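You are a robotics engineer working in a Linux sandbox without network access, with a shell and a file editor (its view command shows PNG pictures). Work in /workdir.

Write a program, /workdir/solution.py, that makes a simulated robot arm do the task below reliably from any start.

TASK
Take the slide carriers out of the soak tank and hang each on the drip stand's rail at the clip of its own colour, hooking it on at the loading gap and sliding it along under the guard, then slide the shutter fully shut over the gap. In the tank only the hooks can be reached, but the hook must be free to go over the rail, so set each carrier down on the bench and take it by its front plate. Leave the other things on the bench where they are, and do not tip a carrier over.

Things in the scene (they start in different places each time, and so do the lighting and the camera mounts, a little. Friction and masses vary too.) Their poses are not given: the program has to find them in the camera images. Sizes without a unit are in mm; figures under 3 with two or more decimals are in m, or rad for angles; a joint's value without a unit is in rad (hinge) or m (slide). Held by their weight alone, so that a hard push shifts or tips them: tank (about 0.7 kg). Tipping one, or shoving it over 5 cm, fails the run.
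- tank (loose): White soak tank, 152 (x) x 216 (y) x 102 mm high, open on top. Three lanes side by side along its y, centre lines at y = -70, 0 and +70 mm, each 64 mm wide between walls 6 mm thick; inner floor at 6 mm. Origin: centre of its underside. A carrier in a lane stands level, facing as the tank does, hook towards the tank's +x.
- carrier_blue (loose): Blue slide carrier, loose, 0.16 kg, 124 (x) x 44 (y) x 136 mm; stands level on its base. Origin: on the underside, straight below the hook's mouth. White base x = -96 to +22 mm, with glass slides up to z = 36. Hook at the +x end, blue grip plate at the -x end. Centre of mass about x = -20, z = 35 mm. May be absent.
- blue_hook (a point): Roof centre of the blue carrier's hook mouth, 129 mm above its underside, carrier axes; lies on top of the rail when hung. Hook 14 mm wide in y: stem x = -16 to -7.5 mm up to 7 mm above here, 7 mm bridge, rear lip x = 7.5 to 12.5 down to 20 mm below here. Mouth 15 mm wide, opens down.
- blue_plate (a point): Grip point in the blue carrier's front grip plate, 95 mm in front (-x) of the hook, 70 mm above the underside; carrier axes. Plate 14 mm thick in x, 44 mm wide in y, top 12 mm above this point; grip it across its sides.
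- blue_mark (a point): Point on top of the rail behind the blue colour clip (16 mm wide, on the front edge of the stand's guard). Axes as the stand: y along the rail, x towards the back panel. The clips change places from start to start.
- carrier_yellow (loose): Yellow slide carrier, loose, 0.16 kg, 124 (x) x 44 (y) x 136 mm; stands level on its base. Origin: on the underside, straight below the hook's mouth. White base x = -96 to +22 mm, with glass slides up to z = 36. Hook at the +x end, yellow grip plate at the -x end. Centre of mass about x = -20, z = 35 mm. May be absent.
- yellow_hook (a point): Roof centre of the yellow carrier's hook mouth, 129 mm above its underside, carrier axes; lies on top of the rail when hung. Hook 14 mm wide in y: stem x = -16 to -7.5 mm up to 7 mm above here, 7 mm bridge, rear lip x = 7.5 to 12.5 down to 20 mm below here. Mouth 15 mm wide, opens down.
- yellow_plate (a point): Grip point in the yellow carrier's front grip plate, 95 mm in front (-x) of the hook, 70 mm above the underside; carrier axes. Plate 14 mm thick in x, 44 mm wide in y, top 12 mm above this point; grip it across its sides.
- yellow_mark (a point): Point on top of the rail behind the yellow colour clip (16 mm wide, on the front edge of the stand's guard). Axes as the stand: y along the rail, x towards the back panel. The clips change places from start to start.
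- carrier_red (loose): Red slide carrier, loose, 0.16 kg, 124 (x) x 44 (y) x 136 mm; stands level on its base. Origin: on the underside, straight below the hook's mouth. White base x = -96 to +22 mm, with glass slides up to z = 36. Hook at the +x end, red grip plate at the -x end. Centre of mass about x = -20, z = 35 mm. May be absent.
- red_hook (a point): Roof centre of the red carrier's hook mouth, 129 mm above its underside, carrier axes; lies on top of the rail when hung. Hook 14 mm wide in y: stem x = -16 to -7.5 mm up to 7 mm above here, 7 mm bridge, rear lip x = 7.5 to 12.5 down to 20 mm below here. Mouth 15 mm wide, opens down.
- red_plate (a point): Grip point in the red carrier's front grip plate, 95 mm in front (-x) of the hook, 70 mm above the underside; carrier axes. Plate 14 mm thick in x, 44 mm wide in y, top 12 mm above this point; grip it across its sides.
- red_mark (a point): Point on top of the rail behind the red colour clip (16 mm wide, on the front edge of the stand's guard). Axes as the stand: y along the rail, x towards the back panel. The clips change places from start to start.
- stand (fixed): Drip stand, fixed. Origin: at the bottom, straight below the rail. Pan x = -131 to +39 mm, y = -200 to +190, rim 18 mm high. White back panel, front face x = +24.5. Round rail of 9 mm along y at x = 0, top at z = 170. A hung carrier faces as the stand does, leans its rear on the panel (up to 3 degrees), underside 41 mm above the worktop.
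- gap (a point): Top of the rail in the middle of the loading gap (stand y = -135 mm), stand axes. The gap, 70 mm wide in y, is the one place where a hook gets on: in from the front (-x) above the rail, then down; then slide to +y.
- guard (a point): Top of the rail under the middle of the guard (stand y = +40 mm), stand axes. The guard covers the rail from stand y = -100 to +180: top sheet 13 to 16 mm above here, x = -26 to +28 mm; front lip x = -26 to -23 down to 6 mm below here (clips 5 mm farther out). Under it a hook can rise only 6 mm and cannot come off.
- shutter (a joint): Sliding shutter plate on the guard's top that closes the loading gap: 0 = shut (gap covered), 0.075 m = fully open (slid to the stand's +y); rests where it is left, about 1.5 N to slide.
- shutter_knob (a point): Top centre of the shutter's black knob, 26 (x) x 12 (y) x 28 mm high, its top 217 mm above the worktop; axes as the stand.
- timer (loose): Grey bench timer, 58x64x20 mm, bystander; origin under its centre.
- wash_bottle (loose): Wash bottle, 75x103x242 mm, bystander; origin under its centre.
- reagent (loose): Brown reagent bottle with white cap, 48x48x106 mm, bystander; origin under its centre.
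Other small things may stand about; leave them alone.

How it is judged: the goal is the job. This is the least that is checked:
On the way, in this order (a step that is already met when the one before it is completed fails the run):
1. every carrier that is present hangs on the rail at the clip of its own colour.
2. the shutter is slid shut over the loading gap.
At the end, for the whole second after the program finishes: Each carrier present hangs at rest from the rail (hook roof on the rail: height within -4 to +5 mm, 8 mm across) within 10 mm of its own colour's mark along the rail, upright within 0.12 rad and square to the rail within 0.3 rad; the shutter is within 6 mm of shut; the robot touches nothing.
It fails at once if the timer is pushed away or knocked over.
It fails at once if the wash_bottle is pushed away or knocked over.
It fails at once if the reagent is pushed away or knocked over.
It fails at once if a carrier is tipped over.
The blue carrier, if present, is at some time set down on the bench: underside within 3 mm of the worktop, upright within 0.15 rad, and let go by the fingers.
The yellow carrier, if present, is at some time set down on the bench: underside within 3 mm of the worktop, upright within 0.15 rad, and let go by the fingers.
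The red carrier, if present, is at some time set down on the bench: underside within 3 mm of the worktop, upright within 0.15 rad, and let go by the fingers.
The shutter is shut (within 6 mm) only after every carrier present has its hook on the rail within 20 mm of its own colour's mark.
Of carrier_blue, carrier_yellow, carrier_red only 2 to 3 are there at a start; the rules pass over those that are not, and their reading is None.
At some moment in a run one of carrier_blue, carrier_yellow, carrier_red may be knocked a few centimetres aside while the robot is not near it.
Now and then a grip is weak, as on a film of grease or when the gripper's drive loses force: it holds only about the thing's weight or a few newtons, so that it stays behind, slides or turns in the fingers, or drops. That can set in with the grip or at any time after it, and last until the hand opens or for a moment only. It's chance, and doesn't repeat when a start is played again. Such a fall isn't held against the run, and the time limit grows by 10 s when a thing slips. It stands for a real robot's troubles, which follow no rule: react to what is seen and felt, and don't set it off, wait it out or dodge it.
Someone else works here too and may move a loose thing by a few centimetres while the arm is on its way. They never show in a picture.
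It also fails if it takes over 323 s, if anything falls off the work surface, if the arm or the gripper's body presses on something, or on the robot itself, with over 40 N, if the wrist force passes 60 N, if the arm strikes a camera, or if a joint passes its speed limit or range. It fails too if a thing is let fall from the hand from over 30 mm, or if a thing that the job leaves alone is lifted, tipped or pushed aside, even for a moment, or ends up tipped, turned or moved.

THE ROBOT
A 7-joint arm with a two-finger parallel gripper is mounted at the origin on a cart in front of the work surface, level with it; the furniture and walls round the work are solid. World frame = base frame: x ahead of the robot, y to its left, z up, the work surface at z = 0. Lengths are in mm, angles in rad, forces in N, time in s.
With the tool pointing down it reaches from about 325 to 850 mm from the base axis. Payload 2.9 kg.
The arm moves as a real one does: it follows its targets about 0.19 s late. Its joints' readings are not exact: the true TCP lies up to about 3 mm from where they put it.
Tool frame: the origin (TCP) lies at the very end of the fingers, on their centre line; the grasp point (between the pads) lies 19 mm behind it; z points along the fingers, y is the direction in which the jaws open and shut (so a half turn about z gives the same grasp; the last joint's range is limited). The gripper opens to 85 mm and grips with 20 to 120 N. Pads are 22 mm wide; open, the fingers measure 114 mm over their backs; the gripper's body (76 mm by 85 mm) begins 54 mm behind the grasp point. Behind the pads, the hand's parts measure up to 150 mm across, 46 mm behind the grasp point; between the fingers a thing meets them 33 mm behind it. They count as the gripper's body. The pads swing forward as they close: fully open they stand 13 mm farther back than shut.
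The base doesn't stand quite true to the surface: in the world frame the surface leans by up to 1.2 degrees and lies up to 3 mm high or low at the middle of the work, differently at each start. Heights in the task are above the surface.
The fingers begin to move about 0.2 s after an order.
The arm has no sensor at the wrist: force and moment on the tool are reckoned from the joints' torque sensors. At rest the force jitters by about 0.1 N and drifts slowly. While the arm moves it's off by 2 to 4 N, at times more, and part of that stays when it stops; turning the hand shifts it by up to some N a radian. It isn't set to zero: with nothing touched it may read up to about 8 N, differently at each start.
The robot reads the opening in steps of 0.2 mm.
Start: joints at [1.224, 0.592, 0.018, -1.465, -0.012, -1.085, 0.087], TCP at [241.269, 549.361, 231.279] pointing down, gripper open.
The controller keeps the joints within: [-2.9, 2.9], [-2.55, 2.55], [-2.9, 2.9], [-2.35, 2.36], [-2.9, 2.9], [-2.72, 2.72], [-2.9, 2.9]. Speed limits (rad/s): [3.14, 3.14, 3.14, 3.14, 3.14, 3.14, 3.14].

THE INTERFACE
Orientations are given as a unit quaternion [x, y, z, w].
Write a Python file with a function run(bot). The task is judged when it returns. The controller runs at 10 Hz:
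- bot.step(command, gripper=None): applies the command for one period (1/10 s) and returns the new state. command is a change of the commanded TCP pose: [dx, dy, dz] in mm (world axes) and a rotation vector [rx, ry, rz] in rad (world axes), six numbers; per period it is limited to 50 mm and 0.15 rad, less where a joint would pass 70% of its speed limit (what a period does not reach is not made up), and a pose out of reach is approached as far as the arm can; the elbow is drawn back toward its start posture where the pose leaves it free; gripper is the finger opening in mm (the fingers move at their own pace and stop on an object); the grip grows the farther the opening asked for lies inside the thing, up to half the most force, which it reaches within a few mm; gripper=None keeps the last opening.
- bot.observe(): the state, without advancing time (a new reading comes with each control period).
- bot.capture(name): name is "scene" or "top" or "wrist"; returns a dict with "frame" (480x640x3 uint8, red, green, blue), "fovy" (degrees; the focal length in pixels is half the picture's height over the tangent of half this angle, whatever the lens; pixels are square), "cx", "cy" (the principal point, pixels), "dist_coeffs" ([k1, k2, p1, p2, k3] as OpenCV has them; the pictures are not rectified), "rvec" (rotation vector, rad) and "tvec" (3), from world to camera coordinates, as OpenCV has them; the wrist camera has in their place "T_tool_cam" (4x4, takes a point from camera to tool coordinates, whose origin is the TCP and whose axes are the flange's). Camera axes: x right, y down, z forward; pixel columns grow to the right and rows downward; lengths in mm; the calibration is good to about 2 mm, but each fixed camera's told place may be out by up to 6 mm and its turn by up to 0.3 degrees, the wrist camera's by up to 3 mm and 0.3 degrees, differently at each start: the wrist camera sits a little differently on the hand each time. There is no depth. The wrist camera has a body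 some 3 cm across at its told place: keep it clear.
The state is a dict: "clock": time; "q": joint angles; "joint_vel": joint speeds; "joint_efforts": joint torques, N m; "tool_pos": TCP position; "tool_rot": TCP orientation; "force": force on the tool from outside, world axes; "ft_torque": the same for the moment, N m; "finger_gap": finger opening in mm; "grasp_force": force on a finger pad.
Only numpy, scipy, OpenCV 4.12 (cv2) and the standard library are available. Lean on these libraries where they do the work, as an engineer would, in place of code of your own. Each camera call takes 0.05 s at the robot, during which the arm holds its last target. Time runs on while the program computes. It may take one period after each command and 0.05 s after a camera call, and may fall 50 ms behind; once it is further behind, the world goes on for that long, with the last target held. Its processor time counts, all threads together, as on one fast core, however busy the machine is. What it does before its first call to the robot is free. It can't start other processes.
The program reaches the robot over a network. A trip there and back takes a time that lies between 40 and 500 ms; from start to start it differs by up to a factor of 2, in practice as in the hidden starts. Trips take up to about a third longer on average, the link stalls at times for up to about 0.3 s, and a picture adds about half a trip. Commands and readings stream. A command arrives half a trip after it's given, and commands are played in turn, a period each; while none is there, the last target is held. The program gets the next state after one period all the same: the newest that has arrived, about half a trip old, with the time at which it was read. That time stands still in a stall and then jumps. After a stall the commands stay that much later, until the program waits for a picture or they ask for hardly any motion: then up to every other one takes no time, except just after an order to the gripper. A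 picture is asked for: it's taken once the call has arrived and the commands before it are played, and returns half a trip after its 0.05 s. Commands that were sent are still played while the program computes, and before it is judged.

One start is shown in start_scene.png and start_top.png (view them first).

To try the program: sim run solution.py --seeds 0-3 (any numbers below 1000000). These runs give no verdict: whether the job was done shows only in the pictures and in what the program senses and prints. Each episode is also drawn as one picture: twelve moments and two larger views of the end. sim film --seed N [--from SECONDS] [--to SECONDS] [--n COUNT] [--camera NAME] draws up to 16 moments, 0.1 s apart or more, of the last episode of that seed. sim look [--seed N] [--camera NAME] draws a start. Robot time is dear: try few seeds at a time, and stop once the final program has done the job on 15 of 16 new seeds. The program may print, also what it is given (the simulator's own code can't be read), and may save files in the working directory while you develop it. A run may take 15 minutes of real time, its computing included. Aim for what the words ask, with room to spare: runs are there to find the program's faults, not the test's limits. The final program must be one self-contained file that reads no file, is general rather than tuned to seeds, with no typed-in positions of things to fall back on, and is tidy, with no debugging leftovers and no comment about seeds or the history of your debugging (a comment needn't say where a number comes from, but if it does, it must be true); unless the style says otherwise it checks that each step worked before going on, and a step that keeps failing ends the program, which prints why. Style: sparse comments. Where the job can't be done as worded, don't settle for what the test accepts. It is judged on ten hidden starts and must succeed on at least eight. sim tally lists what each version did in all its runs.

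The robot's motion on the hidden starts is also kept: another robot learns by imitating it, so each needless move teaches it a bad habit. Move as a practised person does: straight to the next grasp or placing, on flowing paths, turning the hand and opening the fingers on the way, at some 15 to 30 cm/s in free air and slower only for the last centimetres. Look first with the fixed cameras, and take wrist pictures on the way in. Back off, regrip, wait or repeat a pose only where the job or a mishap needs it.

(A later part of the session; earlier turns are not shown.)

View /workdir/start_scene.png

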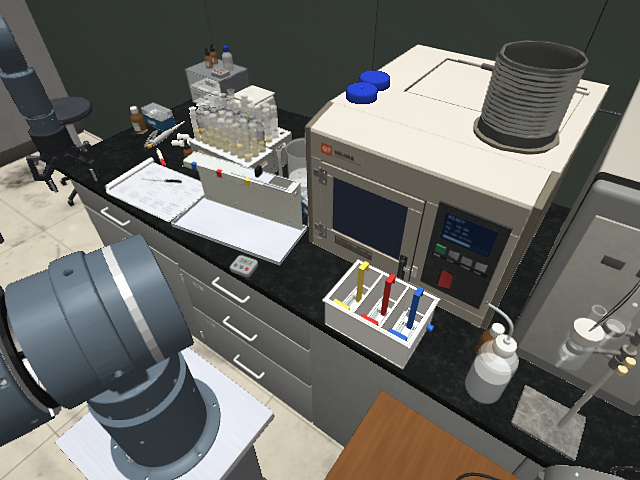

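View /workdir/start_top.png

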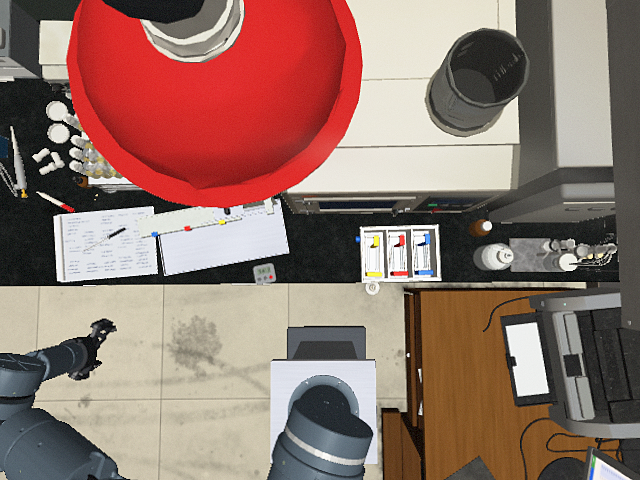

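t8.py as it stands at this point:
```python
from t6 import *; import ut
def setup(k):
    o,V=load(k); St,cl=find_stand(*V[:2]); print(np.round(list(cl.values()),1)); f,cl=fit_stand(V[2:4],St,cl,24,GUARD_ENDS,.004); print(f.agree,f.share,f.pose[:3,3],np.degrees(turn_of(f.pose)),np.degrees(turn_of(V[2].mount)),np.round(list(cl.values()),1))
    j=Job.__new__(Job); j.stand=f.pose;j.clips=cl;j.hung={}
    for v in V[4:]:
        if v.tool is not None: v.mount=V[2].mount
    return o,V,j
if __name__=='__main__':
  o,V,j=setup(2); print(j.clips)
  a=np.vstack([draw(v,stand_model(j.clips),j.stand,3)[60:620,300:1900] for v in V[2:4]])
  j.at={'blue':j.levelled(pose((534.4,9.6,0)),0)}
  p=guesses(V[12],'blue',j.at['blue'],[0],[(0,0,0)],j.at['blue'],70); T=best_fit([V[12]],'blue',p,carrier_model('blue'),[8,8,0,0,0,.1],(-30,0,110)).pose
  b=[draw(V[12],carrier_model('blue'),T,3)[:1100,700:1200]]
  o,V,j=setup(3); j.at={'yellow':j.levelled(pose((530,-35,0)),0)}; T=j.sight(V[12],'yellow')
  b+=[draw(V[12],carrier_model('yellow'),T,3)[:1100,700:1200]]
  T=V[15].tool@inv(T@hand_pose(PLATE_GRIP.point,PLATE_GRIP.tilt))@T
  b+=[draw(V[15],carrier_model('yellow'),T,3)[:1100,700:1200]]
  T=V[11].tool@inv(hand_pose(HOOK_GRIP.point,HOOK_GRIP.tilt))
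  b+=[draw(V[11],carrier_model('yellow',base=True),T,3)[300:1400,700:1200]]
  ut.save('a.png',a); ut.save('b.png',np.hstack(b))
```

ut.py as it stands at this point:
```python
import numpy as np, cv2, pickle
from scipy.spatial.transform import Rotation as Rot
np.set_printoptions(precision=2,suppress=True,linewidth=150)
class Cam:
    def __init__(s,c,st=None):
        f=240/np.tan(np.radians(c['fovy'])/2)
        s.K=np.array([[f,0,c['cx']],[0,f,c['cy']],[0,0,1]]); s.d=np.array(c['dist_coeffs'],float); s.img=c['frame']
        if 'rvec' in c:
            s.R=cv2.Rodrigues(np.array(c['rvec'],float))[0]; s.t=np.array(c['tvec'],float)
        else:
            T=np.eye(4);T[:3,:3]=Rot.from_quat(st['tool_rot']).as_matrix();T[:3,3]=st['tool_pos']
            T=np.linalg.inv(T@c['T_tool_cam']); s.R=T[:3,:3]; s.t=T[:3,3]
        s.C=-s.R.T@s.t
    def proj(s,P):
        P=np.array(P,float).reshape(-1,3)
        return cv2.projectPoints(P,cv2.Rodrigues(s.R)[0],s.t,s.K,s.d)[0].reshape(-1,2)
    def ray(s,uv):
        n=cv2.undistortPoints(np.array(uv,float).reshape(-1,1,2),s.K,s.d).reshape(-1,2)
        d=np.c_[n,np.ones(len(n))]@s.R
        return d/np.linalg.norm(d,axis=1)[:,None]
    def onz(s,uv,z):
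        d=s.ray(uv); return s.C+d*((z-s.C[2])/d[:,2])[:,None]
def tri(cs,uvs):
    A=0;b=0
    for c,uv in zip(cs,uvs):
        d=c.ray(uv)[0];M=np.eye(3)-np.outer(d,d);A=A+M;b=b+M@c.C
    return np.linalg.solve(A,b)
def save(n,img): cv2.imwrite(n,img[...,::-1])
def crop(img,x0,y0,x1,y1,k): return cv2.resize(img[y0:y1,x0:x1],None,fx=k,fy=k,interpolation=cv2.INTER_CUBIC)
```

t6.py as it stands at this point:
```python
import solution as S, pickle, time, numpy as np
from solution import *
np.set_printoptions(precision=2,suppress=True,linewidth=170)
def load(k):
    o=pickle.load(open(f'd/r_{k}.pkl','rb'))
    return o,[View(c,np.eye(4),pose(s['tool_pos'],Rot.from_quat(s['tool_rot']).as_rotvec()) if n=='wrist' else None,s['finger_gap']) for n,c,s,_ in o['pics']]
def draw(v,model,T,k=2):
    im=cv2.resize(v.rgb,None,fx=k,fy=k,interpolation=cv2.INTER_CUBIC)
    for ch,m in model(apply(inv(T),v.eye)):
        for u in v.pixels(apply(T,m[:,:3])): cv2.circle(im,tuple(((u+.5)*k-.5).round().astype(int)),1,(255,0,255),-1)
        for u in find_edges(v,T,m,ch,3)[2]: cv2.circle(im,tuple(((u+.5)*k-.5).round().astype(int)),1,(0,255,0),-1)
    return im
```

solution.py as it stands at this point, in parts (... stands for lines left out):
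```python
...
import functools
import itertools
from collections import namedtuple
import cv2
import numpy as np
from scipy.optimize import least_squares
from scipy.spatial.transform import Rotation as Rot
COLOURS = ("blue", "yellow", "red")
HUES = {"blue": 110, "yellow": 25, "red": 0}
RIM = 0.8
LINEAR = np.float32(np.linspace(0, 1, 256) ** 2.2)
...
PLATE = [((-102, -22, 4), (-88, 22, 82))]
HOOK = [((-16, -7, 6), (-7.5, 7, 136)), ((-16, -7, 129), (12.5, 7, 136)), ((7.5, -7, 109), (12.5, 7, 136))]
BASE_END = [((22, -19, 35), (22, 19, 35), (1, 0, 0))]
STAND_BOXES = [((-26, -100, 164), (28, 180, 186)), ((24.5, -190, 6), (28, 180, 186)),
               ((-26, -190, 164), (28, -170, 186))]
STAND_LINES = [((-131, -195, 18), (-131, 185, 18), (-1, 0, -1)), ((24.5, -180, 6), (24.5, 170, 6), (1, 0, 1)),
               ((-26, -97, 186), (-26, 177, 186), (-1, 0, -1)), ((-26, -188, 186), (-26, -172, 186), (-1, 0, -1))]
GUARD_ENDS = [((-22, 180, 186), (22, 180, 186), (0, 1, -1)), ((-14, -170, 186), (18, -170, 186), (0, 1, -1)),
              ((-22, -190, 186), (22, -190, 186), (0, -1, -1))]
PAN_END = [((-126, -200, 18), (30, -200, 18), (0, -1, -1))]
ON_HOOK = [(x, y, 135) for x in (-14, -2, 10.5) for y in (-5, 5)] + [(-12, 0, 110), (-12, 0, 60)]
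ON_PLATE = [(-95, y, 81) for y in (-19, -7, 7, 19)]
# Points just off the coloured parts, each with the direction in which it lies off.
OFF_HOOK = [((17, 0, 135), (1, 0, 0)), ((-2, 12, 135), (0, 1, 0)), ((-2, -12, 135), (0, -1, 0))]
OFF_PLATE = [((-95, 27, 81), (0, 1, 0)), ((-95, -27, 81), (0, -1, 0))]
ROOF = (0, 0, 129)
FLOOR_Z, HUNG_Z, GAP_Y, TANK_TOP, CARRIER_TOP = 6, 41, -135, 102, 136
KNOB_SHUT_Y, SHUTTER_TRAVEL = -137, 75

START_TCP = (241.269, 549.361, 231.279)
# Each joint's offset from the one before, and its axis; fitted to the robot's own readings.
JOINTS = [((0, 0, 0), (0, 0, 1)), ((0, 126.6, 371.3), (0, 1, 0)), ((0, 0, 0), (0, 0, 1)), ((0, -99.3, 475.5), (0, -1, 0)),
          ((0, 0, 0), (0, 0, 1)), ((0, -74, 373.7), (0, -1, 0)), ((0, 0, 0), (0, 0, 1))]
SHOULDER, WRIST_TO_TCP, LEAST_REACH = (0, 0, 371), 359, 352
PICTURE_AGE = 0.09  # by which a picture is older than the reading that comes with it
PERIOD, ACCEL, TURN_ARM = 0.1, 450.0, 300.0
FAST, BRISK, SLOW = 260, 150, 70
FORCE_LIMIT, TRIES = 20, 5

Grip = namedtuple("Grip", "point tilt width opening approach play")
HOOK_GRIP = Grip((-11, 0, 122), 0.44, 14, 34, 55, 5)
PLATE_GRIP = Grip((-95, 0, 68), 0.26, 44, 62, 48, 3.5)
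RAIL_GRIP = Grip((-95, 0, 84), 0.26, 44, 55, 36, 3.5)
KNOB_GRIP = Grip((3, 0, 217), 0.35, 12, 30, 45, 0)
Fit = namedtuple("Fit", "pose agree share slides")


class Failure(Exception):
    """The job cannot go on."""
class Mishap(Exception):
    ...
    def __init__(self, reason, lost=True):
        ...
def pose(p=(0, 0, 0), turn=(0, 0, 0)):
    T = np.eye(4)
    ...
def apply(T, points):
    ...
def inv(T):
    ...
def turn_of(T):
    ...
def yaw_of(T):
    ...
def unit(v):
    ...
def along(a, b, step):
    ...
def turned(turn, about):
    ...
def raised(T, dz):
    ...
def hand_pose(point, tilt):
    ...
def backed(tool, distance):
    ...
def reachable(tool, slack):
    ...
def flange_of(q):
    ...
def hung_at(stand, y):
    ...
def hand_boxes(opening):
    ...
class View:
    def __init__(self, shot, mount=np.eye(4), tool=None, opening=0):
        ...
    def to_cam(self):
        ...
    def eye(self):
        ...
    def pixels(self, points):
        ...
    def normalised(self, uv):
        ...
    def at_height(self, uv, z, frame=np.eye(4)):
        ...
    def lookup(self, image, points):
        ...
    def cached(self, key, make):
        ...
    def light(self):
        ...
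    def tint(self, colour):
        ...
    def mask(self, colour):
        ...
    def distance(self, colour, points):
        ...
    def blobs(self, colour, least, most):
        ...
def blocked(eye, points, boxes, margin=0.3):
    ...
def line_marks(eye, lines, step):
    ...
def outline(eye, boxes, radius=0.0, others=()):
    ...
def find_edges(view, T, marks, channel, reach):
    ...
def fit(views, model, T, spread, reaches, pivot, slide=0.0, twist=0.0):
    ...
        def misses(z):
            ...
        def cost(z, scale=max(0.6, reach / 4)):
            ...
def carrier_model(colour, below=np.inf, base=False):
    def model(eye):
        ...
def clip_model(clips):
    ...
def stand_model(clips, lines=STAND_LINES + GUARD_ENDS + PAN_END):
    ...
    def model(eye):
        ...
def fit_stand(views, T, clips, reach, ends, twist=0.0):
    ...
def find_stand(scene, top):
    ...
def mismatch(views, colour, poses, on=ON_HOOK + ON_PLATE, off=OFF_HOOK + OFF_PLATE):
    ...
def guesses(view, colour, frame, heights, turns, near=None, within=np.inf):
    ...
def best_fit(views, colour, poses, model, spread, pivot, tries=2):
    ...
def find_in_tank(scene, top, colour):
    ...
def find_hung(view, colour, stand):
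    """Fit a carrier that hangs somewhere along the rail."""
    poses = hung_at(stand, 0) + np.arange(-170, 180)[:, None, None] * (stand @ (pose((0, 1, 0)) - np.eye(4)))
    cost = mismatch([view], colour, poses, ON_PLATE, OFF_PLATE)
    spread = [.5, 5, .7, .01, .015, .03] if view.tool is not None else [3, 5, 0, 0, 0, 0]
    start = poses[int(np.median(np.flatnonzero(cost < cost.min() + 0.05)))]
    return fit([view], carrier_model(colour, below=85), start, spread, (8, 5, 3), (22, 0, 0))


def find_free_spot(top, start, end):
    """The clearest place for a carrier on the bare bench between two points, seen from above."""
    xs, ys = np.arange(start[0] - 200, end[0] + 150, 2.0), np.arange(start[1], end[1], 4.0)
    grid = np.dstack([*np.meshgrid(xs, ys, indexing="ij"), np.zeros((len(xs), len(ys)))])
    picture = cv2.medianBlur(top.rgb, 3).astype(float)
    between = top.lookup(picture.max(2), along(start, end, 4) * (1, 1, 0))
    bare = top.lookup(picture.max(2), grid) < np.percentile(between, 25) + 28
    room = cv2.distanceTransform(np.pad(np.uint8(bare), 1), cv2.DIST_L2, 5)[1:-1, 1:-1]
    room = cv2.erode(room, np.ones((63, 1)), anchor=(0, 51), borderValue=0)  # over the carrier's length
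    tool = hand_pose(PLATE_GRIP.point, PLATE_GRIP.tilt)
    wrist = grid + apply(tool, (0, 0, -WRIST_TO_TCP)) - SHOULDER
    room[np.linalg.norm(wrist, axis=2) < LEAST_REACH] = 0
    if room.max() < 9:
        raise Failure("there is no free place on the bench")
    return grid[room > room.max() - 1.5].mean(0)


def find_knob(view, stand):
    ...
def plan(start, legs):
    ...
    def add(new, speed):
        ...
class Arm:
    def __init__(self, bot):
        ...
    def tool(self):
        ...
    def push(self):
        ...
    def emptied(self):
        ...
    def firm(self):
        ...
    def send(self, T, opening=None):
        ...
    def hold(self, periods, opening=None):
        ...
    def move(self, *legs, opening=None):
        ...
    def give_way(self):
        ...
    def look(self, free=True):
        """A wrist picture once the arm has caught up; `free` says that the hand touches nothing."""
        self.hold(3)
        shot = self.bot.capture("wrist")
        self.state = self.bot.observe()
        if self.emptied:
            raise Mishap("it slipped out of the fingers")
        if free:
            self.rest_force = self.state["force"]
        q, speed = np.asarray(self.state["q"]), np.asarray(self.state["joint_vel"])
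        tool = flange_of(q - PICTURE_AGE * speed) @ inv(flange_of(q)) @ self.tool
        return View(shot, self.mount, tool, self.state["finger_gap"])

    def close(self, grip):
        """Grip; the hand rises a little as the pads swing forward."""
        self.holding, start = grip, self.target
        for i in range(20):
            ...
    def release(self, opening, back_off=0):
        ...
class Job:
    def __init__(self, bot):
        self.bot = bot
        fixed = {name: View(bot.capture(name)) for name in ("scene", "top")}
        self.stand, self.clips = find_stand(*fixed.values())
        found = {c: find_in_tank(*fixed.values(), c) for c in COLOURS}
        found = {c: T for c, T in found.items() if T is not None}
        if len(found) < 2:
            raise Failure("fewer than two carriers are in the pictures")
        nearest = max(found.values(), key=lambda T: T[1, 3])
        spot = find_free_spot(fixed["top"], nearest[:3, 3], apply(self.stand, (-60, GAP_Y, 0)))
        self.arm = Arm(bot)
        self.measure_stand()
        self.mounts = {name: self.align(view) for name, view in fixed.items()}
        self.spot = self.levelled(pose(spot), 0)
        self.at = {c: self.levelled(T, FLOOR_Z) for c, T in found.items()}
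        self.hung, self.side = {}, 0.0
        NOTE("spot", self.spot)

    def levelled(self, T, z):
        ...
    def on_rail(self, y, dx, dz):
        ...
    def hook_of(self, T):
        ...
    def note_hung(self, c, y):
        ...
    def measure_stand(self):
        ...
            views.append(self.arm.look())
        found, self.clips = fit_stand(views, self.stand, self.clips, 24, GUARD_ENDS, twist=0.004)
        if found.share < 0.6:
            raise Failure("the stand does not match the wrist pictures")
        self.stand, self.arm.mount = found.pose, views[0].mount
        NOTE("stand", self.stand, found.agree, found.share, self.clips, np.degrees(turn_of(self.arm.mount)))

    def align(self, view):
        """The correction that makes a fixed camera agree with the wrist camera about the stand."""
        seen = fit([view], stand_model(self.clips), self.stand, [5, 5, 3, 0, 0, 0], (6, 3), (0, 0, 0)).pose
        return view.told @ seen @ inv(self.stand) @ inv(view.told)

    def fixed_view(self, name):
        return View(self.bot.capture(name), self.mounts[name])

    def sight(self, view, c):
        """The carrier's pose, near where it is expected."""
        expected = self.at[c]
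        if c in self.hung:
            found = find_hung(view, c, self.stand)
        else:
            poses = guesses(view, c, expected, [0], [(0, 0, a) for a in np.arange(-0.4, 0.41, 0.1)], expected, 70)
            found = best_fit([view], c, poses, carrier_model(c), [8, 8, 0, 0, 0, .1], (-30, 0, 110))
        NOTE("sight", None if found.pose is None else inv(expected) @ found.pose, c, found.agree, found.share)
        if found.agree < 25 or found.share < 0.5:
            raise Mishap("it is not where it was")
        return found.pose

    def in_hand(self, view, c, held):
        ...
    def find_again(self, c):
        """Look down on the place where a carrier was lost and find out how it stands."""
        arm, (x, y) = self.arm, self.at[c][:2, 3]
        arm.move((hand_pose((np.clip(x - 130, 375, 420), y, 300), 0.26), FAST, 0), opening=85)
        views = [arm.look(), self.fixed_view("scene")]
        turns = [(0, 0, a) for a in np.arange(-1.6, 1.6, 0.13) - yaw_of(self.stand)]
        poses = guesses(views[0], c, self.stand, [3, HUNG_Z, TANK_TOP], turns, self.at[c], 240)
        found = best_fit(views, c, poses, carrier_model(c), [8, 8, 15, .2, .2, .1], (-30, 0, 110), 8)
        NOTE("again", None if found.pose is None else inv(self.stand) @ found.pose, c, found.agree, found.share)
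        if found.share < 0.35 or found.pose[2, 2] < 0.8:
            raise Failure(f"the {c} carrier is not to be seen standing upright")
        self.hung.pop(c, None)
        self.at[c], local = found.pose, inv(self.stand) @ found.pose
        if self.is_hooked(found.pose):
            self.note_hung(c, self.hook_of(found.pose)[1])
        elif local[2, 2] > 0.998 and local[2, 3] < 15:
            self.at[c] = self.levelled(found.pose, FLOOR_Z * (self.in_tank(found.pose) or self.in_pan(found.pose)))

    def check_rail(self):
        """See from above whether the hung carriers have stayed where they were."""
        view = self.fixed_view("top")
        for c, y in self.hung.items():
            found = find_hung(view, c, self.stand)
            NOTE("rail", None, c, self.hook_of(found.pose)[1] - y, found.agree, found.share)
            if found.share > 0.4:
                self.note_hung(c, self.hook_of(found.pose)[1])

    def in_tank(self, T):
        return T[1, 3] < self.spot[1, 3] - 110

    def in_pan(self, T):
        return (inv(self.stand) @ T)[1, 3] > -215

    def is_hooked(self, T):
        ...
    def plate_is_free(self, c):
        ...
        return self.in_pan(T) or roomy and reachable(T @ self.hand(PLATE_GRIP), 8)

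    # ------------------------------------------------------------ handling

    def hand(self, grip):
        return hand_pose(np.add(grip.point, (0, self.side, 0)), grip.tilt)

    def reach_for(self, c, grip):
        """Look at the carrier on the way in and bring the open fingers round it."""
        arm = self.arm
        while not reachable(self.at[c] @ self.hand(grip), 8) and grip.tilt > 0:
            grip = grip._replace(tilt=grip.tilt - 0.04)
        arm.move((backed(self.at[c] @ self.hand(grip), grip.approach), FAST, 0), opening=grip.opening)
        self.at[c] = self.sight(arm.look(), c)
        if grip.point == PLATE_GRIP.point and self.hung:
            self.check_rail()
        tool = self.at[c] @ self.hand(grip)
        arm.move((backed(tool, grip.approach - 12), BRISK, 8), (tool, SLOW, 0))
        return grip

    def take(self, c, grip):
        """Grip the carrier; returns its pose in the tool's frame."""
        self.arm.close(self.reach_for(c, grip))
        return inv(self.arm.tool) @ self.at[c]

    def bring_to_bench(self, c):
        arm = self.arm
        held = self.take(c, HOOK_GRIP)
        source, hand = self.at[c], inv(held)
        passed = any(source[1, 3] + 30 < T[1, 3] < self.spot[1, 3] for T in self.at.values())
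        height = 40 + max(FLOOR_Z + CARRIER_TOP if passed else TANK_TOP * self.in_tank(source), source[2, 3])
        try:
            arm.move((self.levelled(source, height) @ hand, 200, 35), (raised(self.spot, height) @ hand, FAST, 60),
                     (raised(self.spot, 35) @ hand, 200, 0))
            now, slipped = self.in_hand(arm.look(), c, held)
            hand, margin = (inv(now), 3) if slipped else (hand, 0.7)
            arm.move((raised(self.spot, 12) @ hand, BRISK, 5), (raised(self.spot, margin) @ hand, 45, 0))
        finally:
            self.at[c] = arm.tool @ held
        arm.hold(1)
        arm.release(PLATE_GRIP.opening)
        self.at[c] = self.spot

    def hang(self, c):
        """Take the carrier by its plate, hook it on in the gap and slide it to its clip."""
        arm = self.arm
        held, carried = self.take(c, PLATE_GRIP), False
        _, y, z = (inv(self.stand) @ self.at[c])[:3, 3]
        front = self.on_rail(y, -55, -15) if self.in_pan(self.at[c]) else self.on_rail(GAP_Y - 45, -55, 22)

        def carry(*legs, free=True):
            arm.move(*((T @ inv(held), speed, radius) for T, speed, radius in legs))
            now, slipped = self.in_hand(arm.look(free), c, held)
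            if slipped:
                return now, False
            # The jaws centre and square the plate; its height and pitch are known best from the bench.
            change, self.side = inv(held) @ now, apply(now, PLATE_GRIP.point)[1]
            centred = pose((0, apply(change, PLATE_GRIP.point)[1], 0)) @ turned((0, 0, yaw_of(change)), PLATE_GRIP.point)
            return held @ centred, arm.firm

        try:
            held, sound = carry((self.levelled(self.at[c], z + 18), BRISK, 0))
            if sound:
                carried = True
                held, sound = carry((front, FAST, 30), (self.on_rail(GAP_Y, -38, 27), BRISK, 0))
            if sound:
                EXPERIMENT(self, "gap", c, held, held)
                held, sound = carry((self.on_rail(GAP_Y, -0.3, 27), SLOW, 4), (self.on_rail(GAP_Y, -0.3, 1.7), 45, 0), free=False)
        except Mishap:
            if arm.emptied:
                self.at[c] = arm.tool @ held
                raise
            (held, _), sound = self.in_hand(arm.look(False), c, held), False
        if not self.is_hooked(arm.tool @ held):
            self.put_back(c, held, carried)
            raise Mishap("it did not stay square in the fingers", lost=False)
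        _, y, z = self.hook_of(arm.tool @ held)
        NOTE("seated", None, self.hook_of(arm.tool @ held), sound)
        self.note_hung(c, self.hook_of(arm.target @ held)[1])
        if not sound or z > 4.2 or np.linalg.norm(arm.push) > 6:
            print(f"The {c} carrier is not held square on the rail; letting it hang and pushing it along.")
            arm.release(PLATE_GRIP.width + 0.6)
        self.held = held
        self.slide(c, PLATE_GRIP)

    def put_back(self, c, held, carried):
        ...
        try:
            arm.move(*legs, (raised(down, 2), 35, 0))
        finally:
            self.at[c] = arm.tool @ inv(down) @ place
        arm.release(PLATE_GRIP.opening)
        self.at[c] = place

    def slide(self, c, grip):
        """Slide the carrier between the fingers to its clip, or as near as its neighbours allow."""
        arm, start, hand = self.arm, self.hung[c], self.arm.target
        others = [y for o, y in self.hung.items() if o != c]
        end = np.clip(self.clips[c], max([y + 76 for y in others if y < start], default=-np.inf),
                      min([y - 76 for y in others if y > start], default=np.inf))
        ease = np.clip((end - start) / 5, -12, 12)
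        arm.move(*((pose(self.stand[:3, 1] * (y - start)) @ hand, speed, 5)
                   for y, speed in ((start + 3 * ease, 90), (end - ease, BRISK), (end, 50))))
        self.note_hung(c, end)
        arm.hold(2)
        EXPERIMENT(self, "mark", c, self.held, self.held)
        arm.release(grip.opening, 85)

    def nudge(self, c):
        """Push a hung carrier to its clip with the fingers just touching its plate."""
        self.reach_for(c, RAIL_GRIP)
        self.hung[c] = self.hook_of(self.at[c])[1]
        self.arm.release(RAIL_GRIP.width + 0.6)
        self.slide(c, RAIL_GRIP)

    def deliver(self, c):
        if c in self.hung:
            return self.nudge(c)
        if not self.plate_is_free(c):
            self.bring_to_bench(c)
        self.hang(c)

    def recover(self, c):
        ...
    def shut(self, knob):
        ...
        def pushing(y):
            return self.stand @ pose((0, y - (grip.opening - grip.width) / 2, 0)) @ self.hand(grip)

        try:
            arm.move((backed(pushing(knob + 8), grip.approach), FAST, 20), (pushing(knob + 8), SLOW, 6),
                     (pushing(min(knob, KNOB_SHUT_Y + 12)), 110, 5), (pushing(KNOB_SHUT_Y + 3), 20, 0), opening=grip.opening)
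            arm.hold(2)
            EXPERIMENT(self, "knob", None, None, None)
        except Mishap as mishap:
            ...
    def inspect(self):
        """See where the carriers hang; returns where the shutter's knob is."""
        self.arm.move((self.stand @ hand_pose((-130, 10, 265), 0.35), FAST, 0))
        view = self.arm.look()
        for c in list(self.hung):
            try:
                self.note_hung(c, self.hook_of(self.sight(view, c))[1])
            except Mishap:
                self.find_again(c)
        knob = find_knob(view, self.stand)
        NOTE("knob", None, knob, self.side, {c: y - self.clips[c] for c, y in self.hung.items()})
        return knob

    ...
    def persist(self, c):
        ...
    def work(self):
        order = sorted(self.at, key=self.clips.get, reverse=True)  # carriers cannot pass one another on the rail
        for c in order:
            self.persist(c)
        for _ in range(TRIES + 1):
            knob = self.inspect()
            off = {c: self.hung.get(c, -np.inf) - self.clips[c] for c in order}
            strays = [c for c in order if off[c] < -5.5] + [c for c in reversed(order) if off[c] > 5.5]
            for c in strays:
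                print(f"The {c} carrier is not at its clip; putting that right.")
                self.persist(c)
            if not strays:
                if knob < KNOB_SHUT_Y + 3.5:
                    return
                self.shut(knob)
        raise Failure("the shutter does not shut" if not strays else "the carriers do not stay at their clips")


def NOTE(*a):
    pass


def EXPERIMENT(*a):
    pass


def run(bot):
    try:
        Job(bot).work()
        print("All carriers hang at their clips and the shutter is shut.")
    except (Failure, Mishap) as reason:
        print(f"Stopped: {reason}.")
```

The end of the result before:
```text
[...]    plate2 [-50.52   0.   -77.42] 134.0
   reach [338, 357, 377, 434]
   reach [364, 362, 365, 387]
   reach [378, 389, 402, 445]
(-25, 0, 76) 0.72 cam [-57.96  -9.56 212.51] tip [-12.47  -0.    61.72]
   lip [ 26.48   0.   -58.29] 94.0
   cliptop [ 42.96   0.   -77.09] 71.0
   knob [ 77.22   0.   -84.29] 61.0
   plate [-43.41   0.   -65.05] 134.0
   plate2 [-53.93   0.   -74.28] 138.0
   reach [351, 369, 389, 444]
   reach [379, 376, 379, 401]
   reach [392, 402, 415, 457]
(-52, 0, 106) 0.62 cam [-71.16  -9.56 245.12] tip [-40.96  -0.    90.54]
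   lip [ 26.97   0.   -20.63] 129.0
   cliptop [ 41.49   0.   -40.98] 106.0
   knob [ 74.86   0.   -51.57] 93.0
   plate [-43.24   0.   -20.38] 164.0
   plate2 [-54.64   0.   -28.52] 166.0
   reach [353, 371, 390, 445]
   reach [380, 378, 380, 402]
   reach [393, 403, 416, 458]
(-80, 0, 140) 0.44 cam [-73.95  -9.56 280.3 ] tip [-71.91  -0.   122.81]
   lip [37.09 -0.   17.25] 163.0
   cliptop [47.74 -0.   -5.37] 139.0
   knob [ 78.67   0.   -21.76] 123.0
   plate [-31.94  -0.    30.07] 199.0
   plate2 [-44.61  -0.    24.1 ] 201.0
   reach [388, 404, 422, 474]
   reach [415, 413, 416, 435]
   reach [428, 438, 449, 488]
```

```bash
cd /workdir && cat > t13.py <<'E'
from t8 import *
for k in (4,5,6,7):
    o,V,j=setup(k)
    want=(j.stand@hand_pose((-130,10,265),.35))[:3,3]
    for i,v in enumerate(V):
        if v.tool is not None and np.linalg.norm(v.tool[:3,3]-want)<8:
            t=time.process_time()
            f=fit([v],stand_model(j.clips,STAND_LINES+GUARD_ENDS),j.stand,[2,3,2,.004,.004,.004],(6,3),(-26,40,186))
            dt=time.process_time()-t
            d=inv(j.stand)@f.pose
            print(k,i,'stand shift',apply(d,(-26,40,186))-(-26,40,186),np.degrees(turn_of(d)),f.agree,round(f.share,2),round(dt,2),'knob',find_knob(v,j.stand),find_knob(v,f.pose))
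            for c in COLOURS:
                r=[]
                for st in (j.stand,f.pose):
                    h=find_hung(v,c,st)
                    loc=inv(st)@h.pose
                    r+=[round(apply(loc,ROOF)[1]-j.clips[c],1),round(apply(loc,(-95,0,80))[1]-j.clips[c],1),round(h.share,2),np.degrees(turn_of(loc))]
                if h.share>.4: print('   ',c,round(j.clips[c]),*r)
E
python3 t13.py
```

```text
[144.6  40.8 -55.2]
824 0.9809523809523809 [583.72 321.88   2.02] [ 0.33 -1.03  5.89] [ 0.03 -0.05  0.31] [144.3  41.2 -54.3]
[144.9  44.  -50. ]
804 0.95260663507109 [573.7  320.19  -0.31] [-0.18  0.72 13.53] [0.02 0.07 0.13] [142.2  42.  -51.1]
[-49.   48.  142.2]
814 0.9621749408983451 [558.59 314.11   5.05] [ 1.   -0.16 16.18] [0.02 0.14 0.4 ] [-49.4  47.1 137.9]
6 24 stand shift [ 0.8  -0.53  0.96] [ 0.06 -0.06 -0.04] 346 0.8 0.06 knob -62.25 -61.75
    blue -49 -2.1 -2.3 0.88 [-0.04 -1.12  0.1 ] -2.0 -2.0 0.94 [-0.02 -1.6   0.03]
    yellow 47 -2.8 -2.9 0.78 [ 0.09 -0.55  0.15] -2.2 -2.4 0.79 [ 0.1  -1.01  0.18]
    red 138 -37.8 -37.7 0.93 [ 0.14 -2.32  0.01] -37.2 -37.2 0.93 [ 0.29 -2.66  0.15]
[ 44.3 -56.1 139.8]
796 0.9590361445783132 [577.33 323.23   5.5 ] [0.27 0.78 7.86] [-0.01  0.09  0.15] [ 45.3 -55.2 140.9]
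7 27 stand shift [ 0.87  2.15 -0.23] [-0.11  0.11  0.06] 361 0.85 0.07 knob -59.0 -61.5
    blue 45 3.9 3.8 0.97 [ 0.21 -1.53  0.14] 1.9 2.0 0.94 [ 0.23 -1.81  0.07]
    yellow -55 -0.6 -1.2 0.85 [-0.07 -1.18  0.32] -2.7 -3.0 0.97 [-0.08 -1.67  0.13]
    red 141 3.9 4.3 0.86 [ 0.23 -0.76 -0.11] 2.0 2.8 0.87 [ 0.32 -0.98 -0.28]
7 28 stand shift [ 0.41  0.12 -0.69] [ 0.04  0.12 -0.02] 347 0.81 0.02 knob -132.5 -133.25
    blue 45 1.5 1.3 0.98 [ 0.23 -1.28  0.25] 1.4 1.2 0.98 [ 0.18 -1.4   0.22]
    yellow -55 -3.1 -2.7 0.93 [-0.06 -1.45 -0.29] -3.3 -3.1 0.94 [-0.06 -1.55 -0.17]
    red 141 1.4 2.0 0.84 [ 0.3  -0.8  -0.21] 1.4 2.1 0.84 [ 0.28 -0.96 -0.31]
7 29 stand shift [ 1.64  1.11 -0.79] [-0.03  0.05 -0.05] 351 0.82 0.02 knob -131.0 -133.5
    blue 45 2.8 2.7 0.96 [ 0.19 -1.07  0.17] 1.9 2.0 0.98 [ 0.2  -1.58  0.08]
    yellow -55 -1.7 -1.3 0.79 [-0.01 -0.95 -0.22] -3.0 -3.1 0.94 [ 0.01 -1.67  0.03]
    red 141 2.7 2.9 0.83 [ 0.22 -0.57 -0.04] 2.0 3.0 0.87 [ 0.35 -1.07 -0.42]
7 30 stand shift [ 0.64  0.61 -0.44] [ 0.07  0.08 -0.03] 345 0.8 0.03 knob -132.0 -133.25
    blue 45 2.2 2.0 0.98 [ 0.18 -1.28  0.2 ] 1.6 1.4 0.98 [ 0.14 -1.47  0.2 ]
    yellow -55 -2.3 -2.2 0.96 [-0.13 -1.32 -0.13] -3.3 -3.3 0.91 [-0.08 -1.72 -0.06]
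    red 141 2.0 2.2 0.83 [ 0.27 -0.71 -0.01] 1.4 1.9 0.84 [ 0.29 -0.93 -0.11]
```

```bash
cd /workdir && cat > t14.py <<'E'
from t6 import *; import ut
rows=[]
for k in (4,5,6,7):
    o,V=load(k); names=[p[0] for p in o['pics']]
    print(k,[(i,n,round(p[2]['clock'],1)) for i,(n,p) in enumerate(zip(names,o['pics'])) if n!='wrist'])
E
python3 t14.py; ls /tmp/bash_jobs.*/ | wc -l; grep -l "upsets" /tmp/bash_jobs.*/*/stdout 2>/dev/null | xargs grep -h -i -E "upsets|shift|^seed" | cut -c1-260 | tail -30
```

```text
4 [(0, 'scene', 0.1), (1, 'top', 0.3), (13, 'top', 50.0), (20, 'top', 71.0), (22, 'scene', 75.7), (24, 'top', 78.5), (30, 'scene', 91.0), (34, 'scene', 100.6), (37, 'scene', 107.2), (39, 'top', 110.0), (41, 'scene', 115.2)]
5 [(0, 'scene', 0.1), (1, 'top', 0.3), (13, 'top', 52.8), (16, 'top', 57.3), (23, 'top', 78.7), (29, 'scene', 91.3), (33, 'scene', 101.0), (37, 'scene', 110.7), (41, 'scene', 120.2)]
6 [(0, 'scene', 0.1), (1, 'top', 0.5), (13, 'top', 52.1), (20, 'top', 73.5)]
7 [(0, 'scene', 0.2), (1, 'top', 0.4), (13, 'top', 53.9), (20, 'top', 75.9), (23, 'top', 81.1)]
1
```

```bash
cd /workdir && cat > t14.py <<'E'
from t6 import *; import ut
rows=[]
for k,a,b in ((4,1,24),(5,1,23)):
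    o,V=load(k)
    A,B=[V[i].rgb[190:310,120:580] for i in (a,b)]
    D=cv2.absdiff(A,B)*2
    rows+= [cv2.resize(m,None,fx=3,fy=3,interpolation=cv2.INTER_CUBIC) for m in (A,np.clip(cv2.absdiff(A,B).astype(int)*3,0,255).astype(np.uint8))]
ut.save('a.png',np.vstack(rows))
E
python3 t14.py
```

View /workdir/a.png

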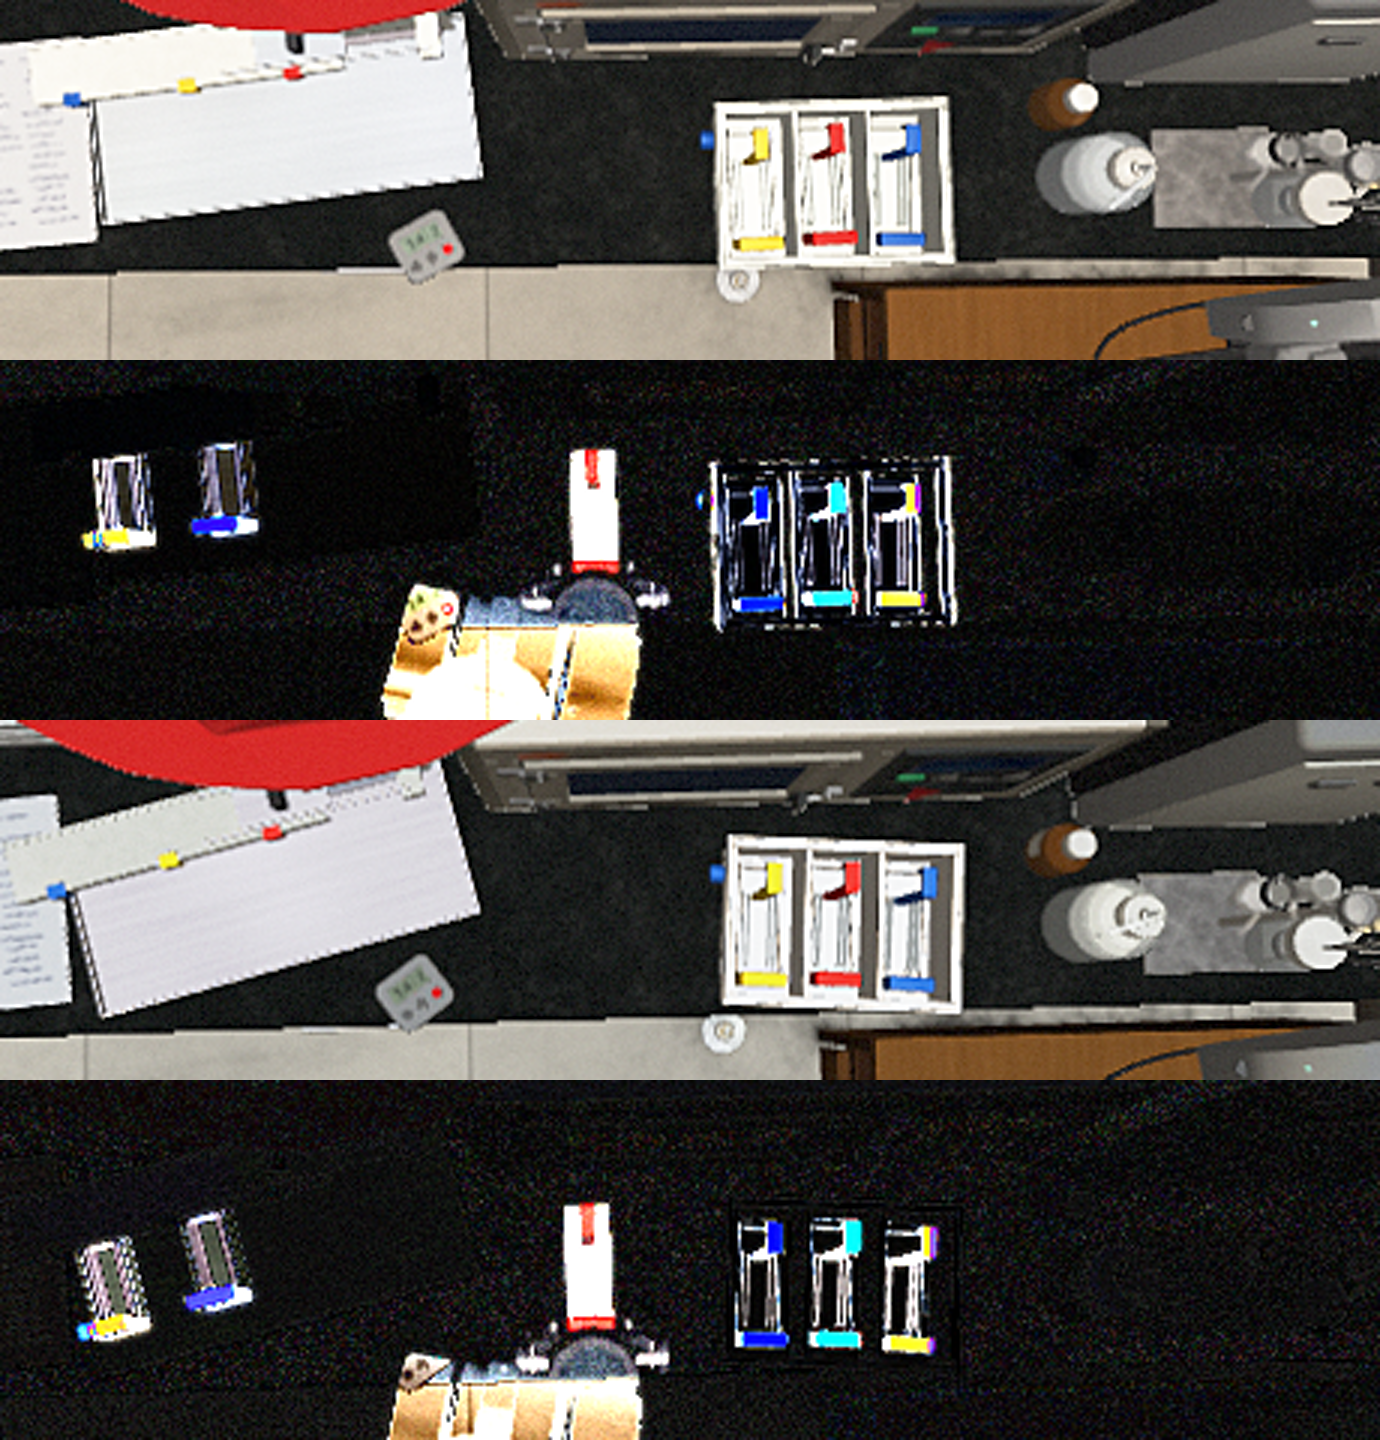

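```bash
cd /workdir && cp solution.py old_v7.py && cat > ed.py <<'E'
s=open('solution.py').read()
def rep(a,b):
    global s
    assert s.count(a)==1,(s.count(a),a); s=s.replace(a,b)
def sub(a,b,new):
    global s
    assert s.count(a)==1,(s.count(a),a); i=s.index(a); j=s.index(b,i); s=s[:i]+new+s[j:]
def done(): open('solution.py','w').write(s)
E
cat > e1.py <<'E'
from ed import *
rep("KNOB_SHUT_Y, SHUTTER_TRAVEL = -137, 75","KNOB_SHUT_Y, SHUTTER_TRAVEL = GAP_Y, 75")
rep("RAIL_GRIP = Grip((-95, 0, 84), 0.26, 44, 55, 36, 3.5)","STEM_GRIP = Grip((-25, 0, 76), 0.74, 14, 30, 0, 0)")
rep("""    spread = [.5, 5, .7, .01, .015, .03] if view.tool is not None else [3, 5, 0, 0, 0, 0]
""","")
rep("start, spread, (8, 5, 3), (22, 0, 0))","start, [.5, 5, .7, .01, .015, .03], (8, 5, 3), (22, 0, 0))")
sub("    def align(self, view):","    def fixed_view",'''    def align(self, view, spread):
        """The camera's mount, corrected so that the picture agrees with the stand's known pose."""
        model = stand_model(self.clips, STAND_LINES + GUARD_ENDS)
        seen = fit([view], model, self.stand, spread, (6, 3), (-26, 40, 186)).pose
        return view.to_cam @ seen @ inv(self.stand) @ inv(view.told)

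''')
rep('''        self.mounts = {name: self.align(view) for name, view in fixed.items()}
''','''        self.scene_mount = self.align(scene, [5, 5, 3, 0, 0, 0])
''')
sub("        fixed = {name:","        found = {c: T for",'''        scene, top = View(bot.capture("scene")), View(bot.capture("top"))
        self.stand, self.clips = find_stand(scene, top)
        found = {c: find_in_tank(scene, top, c) for c in COLOURS}
''')
rep('find_free_spot(fixed["top"],','find_free_spot(top,')
sub("    def fixed_view(self","    def sight(","")
rep('self.fixed_view("scene")]','View(self.bot.capture("scene"), self.scene_mount)]')
sub("    def check_rail(self):","    def in_tank(","")
sub("    def reach_for(self, c, grip):","    def bring_to_bench",'''    def within_reach(self, c, grip):
        """The grip, with the hand leaning back no more than the arm allows."""
        while not reachable(self.at[c] @ self.hand(grip), 8) and grip.tilt > 0:
            grip = grip._replace(tilt=grip.tilt - 0.04)
        return grip

    def take(self, c, grip):
        """Look at the carrier on the way in and grip it; returns its pose in the tool's frame."""
        arm, grip = self.arm, self.within_reach(c, grip)
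        arm.move((backed(self.at[c] @ self.hand(grip), grip.approach), FAST, 0), opening=grip.opening)
        self.at[c] = self.sight(arm.look(), c)
        tool = self.at[c] @ self.hand(grip)
        arm.move((backed(tool, grip.approach - 12), BRISK, 8), (tool, SLOW, 0))
        arm.close(grip)
        return inv(arm.tool) @ self.at[c]

''')
rep('''                EXPERIMENT(self, "gap", c, held, held)
''','')
rep('''        self.held = held
        self.slide(c, PLATE_GRIP)
''','''        self.slide(c)
        arm.release(PLATE_GRIP.opening, 85)
''')
sub("    def slide(self, c, grip):","    def deliver(",'''    def slide(self, c):
        """Slide the carrier that is between the fingers along the rail to its clip."""
        arm, way = self.arm, self.clips[c] - self.hung[c]
        ease = np.clip(way / 5, -12, 12)
        arm.move(*((pose(self.stand[:3, 1] * y) @ arm.target, speed, 5)
                   for y, speed in ((3 * ease, 90), (way - ease, BRISK), (way, 50))))
        self.note_hung(c, self.clips[c])
        arm.hold(2)

    def nudge(self, c):
        """Push a hung carrier to its clip by its stem, where there is room even if it touches a neighbour."""
        arm, grip = self.arm, self.within_reach(c, STEM_GRIP)
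        entry = hand_pose((-78, self.side, 135), 0.46)
        arm.move((self.at[c] @ entry, FAST, 25), (self.at[c] @ self.hand(grip), SLOW, 0), opening=grip.opening)
        arm.release(grip.width)
        self.slide(c)
        arm.release(grip.opening)
        arm.way_out = [(self.at[c] @ entry, BRISK, 25)]

''')
rep('''(pushing(KNOB_SHUT_Y + 3), 20, 0), opening=grip.opening)
            arm.hold(2)
            EXPERIMENT(self, "knob", None, None, None)
''','''(pushing(KNOB_SHUT_Y), 20, 0), opening=grip.opening)
            arm.hold(2)
''')
rep('''        view = self.arm.look()
        for c in list''','''        view = self.arm.look()
        view.mount = self.align(view, [2, 3, 2, .004, .004, .004])
        for c in list''')
rep("off[c] < -5.5] + [c for c in reversed(order) if off[c] > 5.5]","off[c] < -6] + [c for c in reversed(order) if off[c] > 6]")
rep("knob < KNOB_SHUT_Y + 3.5","knob < KNOB_SHUT_Y + 4")
sub("def EXPERIMENT(*a):","def run(bot)","")
done()
E
python3 e1.py && python3 -c "import solution" && sed -n '/def recover/,/def shut/p' solution.py
```

```text
    def recover(self, c):
        """Let go, draw back and look for the carrier."""
        arm = self.arm
        if arm.holding and not arm.emptied and c not in self.hung and (inv(self.stand) @ self.at[c])[2, 3] > 25:
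            raise Failure(f"the {c} carrier is caught in the air")
        arm.release(max(arm.state["finger_gap"] + 12, HOOK_GRIP.opening), 70)
        self.find_again(c)

    def shut(self, knob):
```

```bash
cd /workdir && cat > e2.py <<'E'
from ed import *
sub('''        entry = hand_pose((-78''',"    def deliver(",'''        hand, entry = self.hand(grip), hand_pose((-78, self.side, 135), 0.46)
        try:
            arm.move((self.at[c] @ entry, FAST, 25), (self.at[c] @ hand, SLOW, 0), opening=grip.opening)
            arm.release(grip.width)
            self.slide(c)
        finally:
            arm.release(grip.opening)
            arm.way_out = [(arm.target @ inv(hand) @ entry, BRISK, 25)]

''')
rep('''        arm.release(max(arm.state["finger_gap"] + 12, HOOK_GRIP.opening), 70)
''','''        if not arm.way_out:
            arm.release(max(arm.state["finger_gap"] + 12, HOOK_GRIP.opening), 70)
''')
rep('''        if free:
            self.rest_force = self.state["force"]
        q, speed = np.asarray(self.state["q"]), np.asarray(self.state["joint_vel"])
        tool = flange_of(q - PICTURE_AGE * speed) @ inv(flange_of(q)) @ self.tool
''','''        q, speed = np.asarray(self.state["q"]), np.asarray(self.state["joint_vel"])
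        tool = flange_of(q - PICTURE_AGE * speed) @ inv(flange_of(q)) @ self.tool
        if free:
            self.rest_force = self.state["force"]
            if np.linalg.norm(self.tool[:3, 3] - self.target[:3, 3]) > 12:  # the controller has cut a command short
                self.hold(8)
                self.target = self.tool
''')
done()
E
python3 e2.py && cat > devf.py <<'E'
import sys; sys.path.insert(0,'/workdir')
import numpy as np, solution as S, dev
slide0, hand0 = S.Job.slide, S.Job.in_hand
seen={}; count={}
def slide(self,c):
    if c not in seen:
        seen[c]=true=self.clips[c]
        self.clips[c]=true+[-42,0,42][len(seen)-1]
        slide0(self,c); self.clips[c]=true
    else: slide0(self,c)
def in_hand(self,view,c,held):
    now,sl=hand0(self,view,c,held)
    count[c]=count.get(c,0)+1
    if (len(count),count[c]) in ((1,4),(2,3)): print('INJECT slip'); sl=True
    return now,sl
S.Job.slide=slide; S.Job.in_hand=in_hand
run=dev.run
E
sim run devf.py --seeds 7
```

```text
seed 7: ran (78.04 s, 2.22 s of it while the program computed)
  peaks (forces smoothed over 0.04 s; joint_speed as a share of its limit): {'wrist_N': 29.19, 'joint_speed': 0.44}; upsets: ['carrier_blue knocked at 31.2 s']
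  printed:
    0.4 p1 tank blue 0.32
    0.4 p1 tank yellow 0.34
    0.4 p1 tank red 4.6
    5.3 p3 stand [572.67 296.58   7.44] [ 0.85 -0.53 17.2 ] 795 0.95 {'blue': -49.9, 'yellow': 139.4, 'red': 44.7} [-0.01  0.13  0.24]
    5.3 p3 spot [533.43 -49.77   1.63] [ 0.92 -0.4   0.  ]
    8.6 p4 sight [-2.84  1.48 -0.  ] [-0.   -0.   -0.56] yellow 95 0.92
    14.2 p5 hand [ 0.29  1.98 -1.06] [ 0.16  0.22 -0.21] yellow 84 0.88 1.32 [0. 0. 0.] 59.71
    17.2 p6 sight [ 1.05  0.23 -0.  ] [ 0.  -0.  -0.1] yellow 148 0.93
    19.7 p7 hand [ 0.22  0.4  -0.36] [ 0.23  0.26 -0.59] yellow 172 0.97 0.88 [0. 0. 0.] 61.21
    21.7 p8 hand [ 0.21  0.27 -0.  ] [0.19 0.43 0.  ] yellow 173 0.97 1.17 [0. 0. 0.] 61.81
    23.6 p9 hand [ 0.19  0.23 -0.16] [ 0.21  0.37 -0.01] yellow 174 0.98 1.03 [ 0.41  1.37 -0.87] 61.86
    INJECT slip
    23.6 p9 seated [   1.43 -135.36    2.24] False
    The yellow carrier is not held square on the rail; letting it hang and pushing it along.
    Trouble with the yellow carrier: the hand met an obstacle.
    29.4 p11 again [ 6.86 16.15 10.55] [-0.96  0.11 -1.2 ] yellow 83 0.49
    31.6 p12 sight [-12.97  -2.87  -0.  ] [0.  0.  3.5] yellow 54 0.28
    Trouble with the yellow carrier: it is not where it was.
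    35.0 p14 again [ 3.18 13.18 40.09] [-0.26 -1.73  0.01] yellow 93 0.55
    44.6 p15 sight [-13.7  -5.9  -0. ] [ 0.   -0.   -1.65] blue 94 0.97
    49.6 p16 hand [ 0.9   0.67 -1.68] [ 0.26  0.05 -0.63] blue 87 0.94 1.96 [0. 0. 0.] 58.58
    52.6 p17 sight [ 1.39 -1.04 -0.  ] [ 0.   -0.    0.22] blue 126 0.81
    55.2 p18 hand [ 0.29  0.22 -0.27] [ 0.2   0.24 -0.  ] blue 170 0.96 0.88 [0. 0. 0.] 61.19
    57.3 p19 hand [0.29 0.23 0.05] [ 0.16  0.38 -0.  ] blue 168 0.94 1.16 [0. 0. 0.] 61.73
    INJECT slip
    Trouble with the blue carrier: it did not stay square in the fingers.
    61.5 p20 sight [-0.48 -0.34  0.  ] [ 0.   -0.    0.13] blue 127 0.8
    63.9 p21 hand [ 0.22  0.23 -0.15] [0.18 0.32 0.08] blue 168 0.94 0.95 [0. 0. 0.] 61.2
    66.0 p22 hand [0.21 0.22 0.11] [0.15 0.46 0.01] blue 171 0.96 1.25 [0. 0. 0.] 61.72
    67.8 p23 hand [ 0.17  0.19 -0.14] [ 0.18  0.38 -0.02] blue 173 0.97 1.04 [0.24 0.57 0.25] 61.79
    67.8 p23 seated [   0.08 -135.      2.04] True
    71.5 p24 sight [ 0.03 -0.5  -0.19] [ 0.14  0.22 -0.03] yellow 62 0.83
    71.5 p24 sight [ 0.38 -2.08 -0.43] [-0.1  -0.66  0.15] blue 63 0.98
    71.5 p24 knob -69.75 -1.32 {'yellow': -0.8, 'blue': -1.9}
    76.7 p25 sight [ 0.01  0.24 -0.21] [ 0.16  0.21 -0.07] yellow 59 0.8
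    76.7 p25 sight [ 0.25 -0.18 -0.37] [-0.14 -0.55  0.27] blue 63 0.98
    76.7 p25 knob -133.0 -1.32 {'yellow': -0.9, 'blue': -1.7}
    All carriers hang at their clips and the shutter is shut.
    saved 8
seed 7 drawn, picture: /workdir/pics/film_13_7.png
1 run
```

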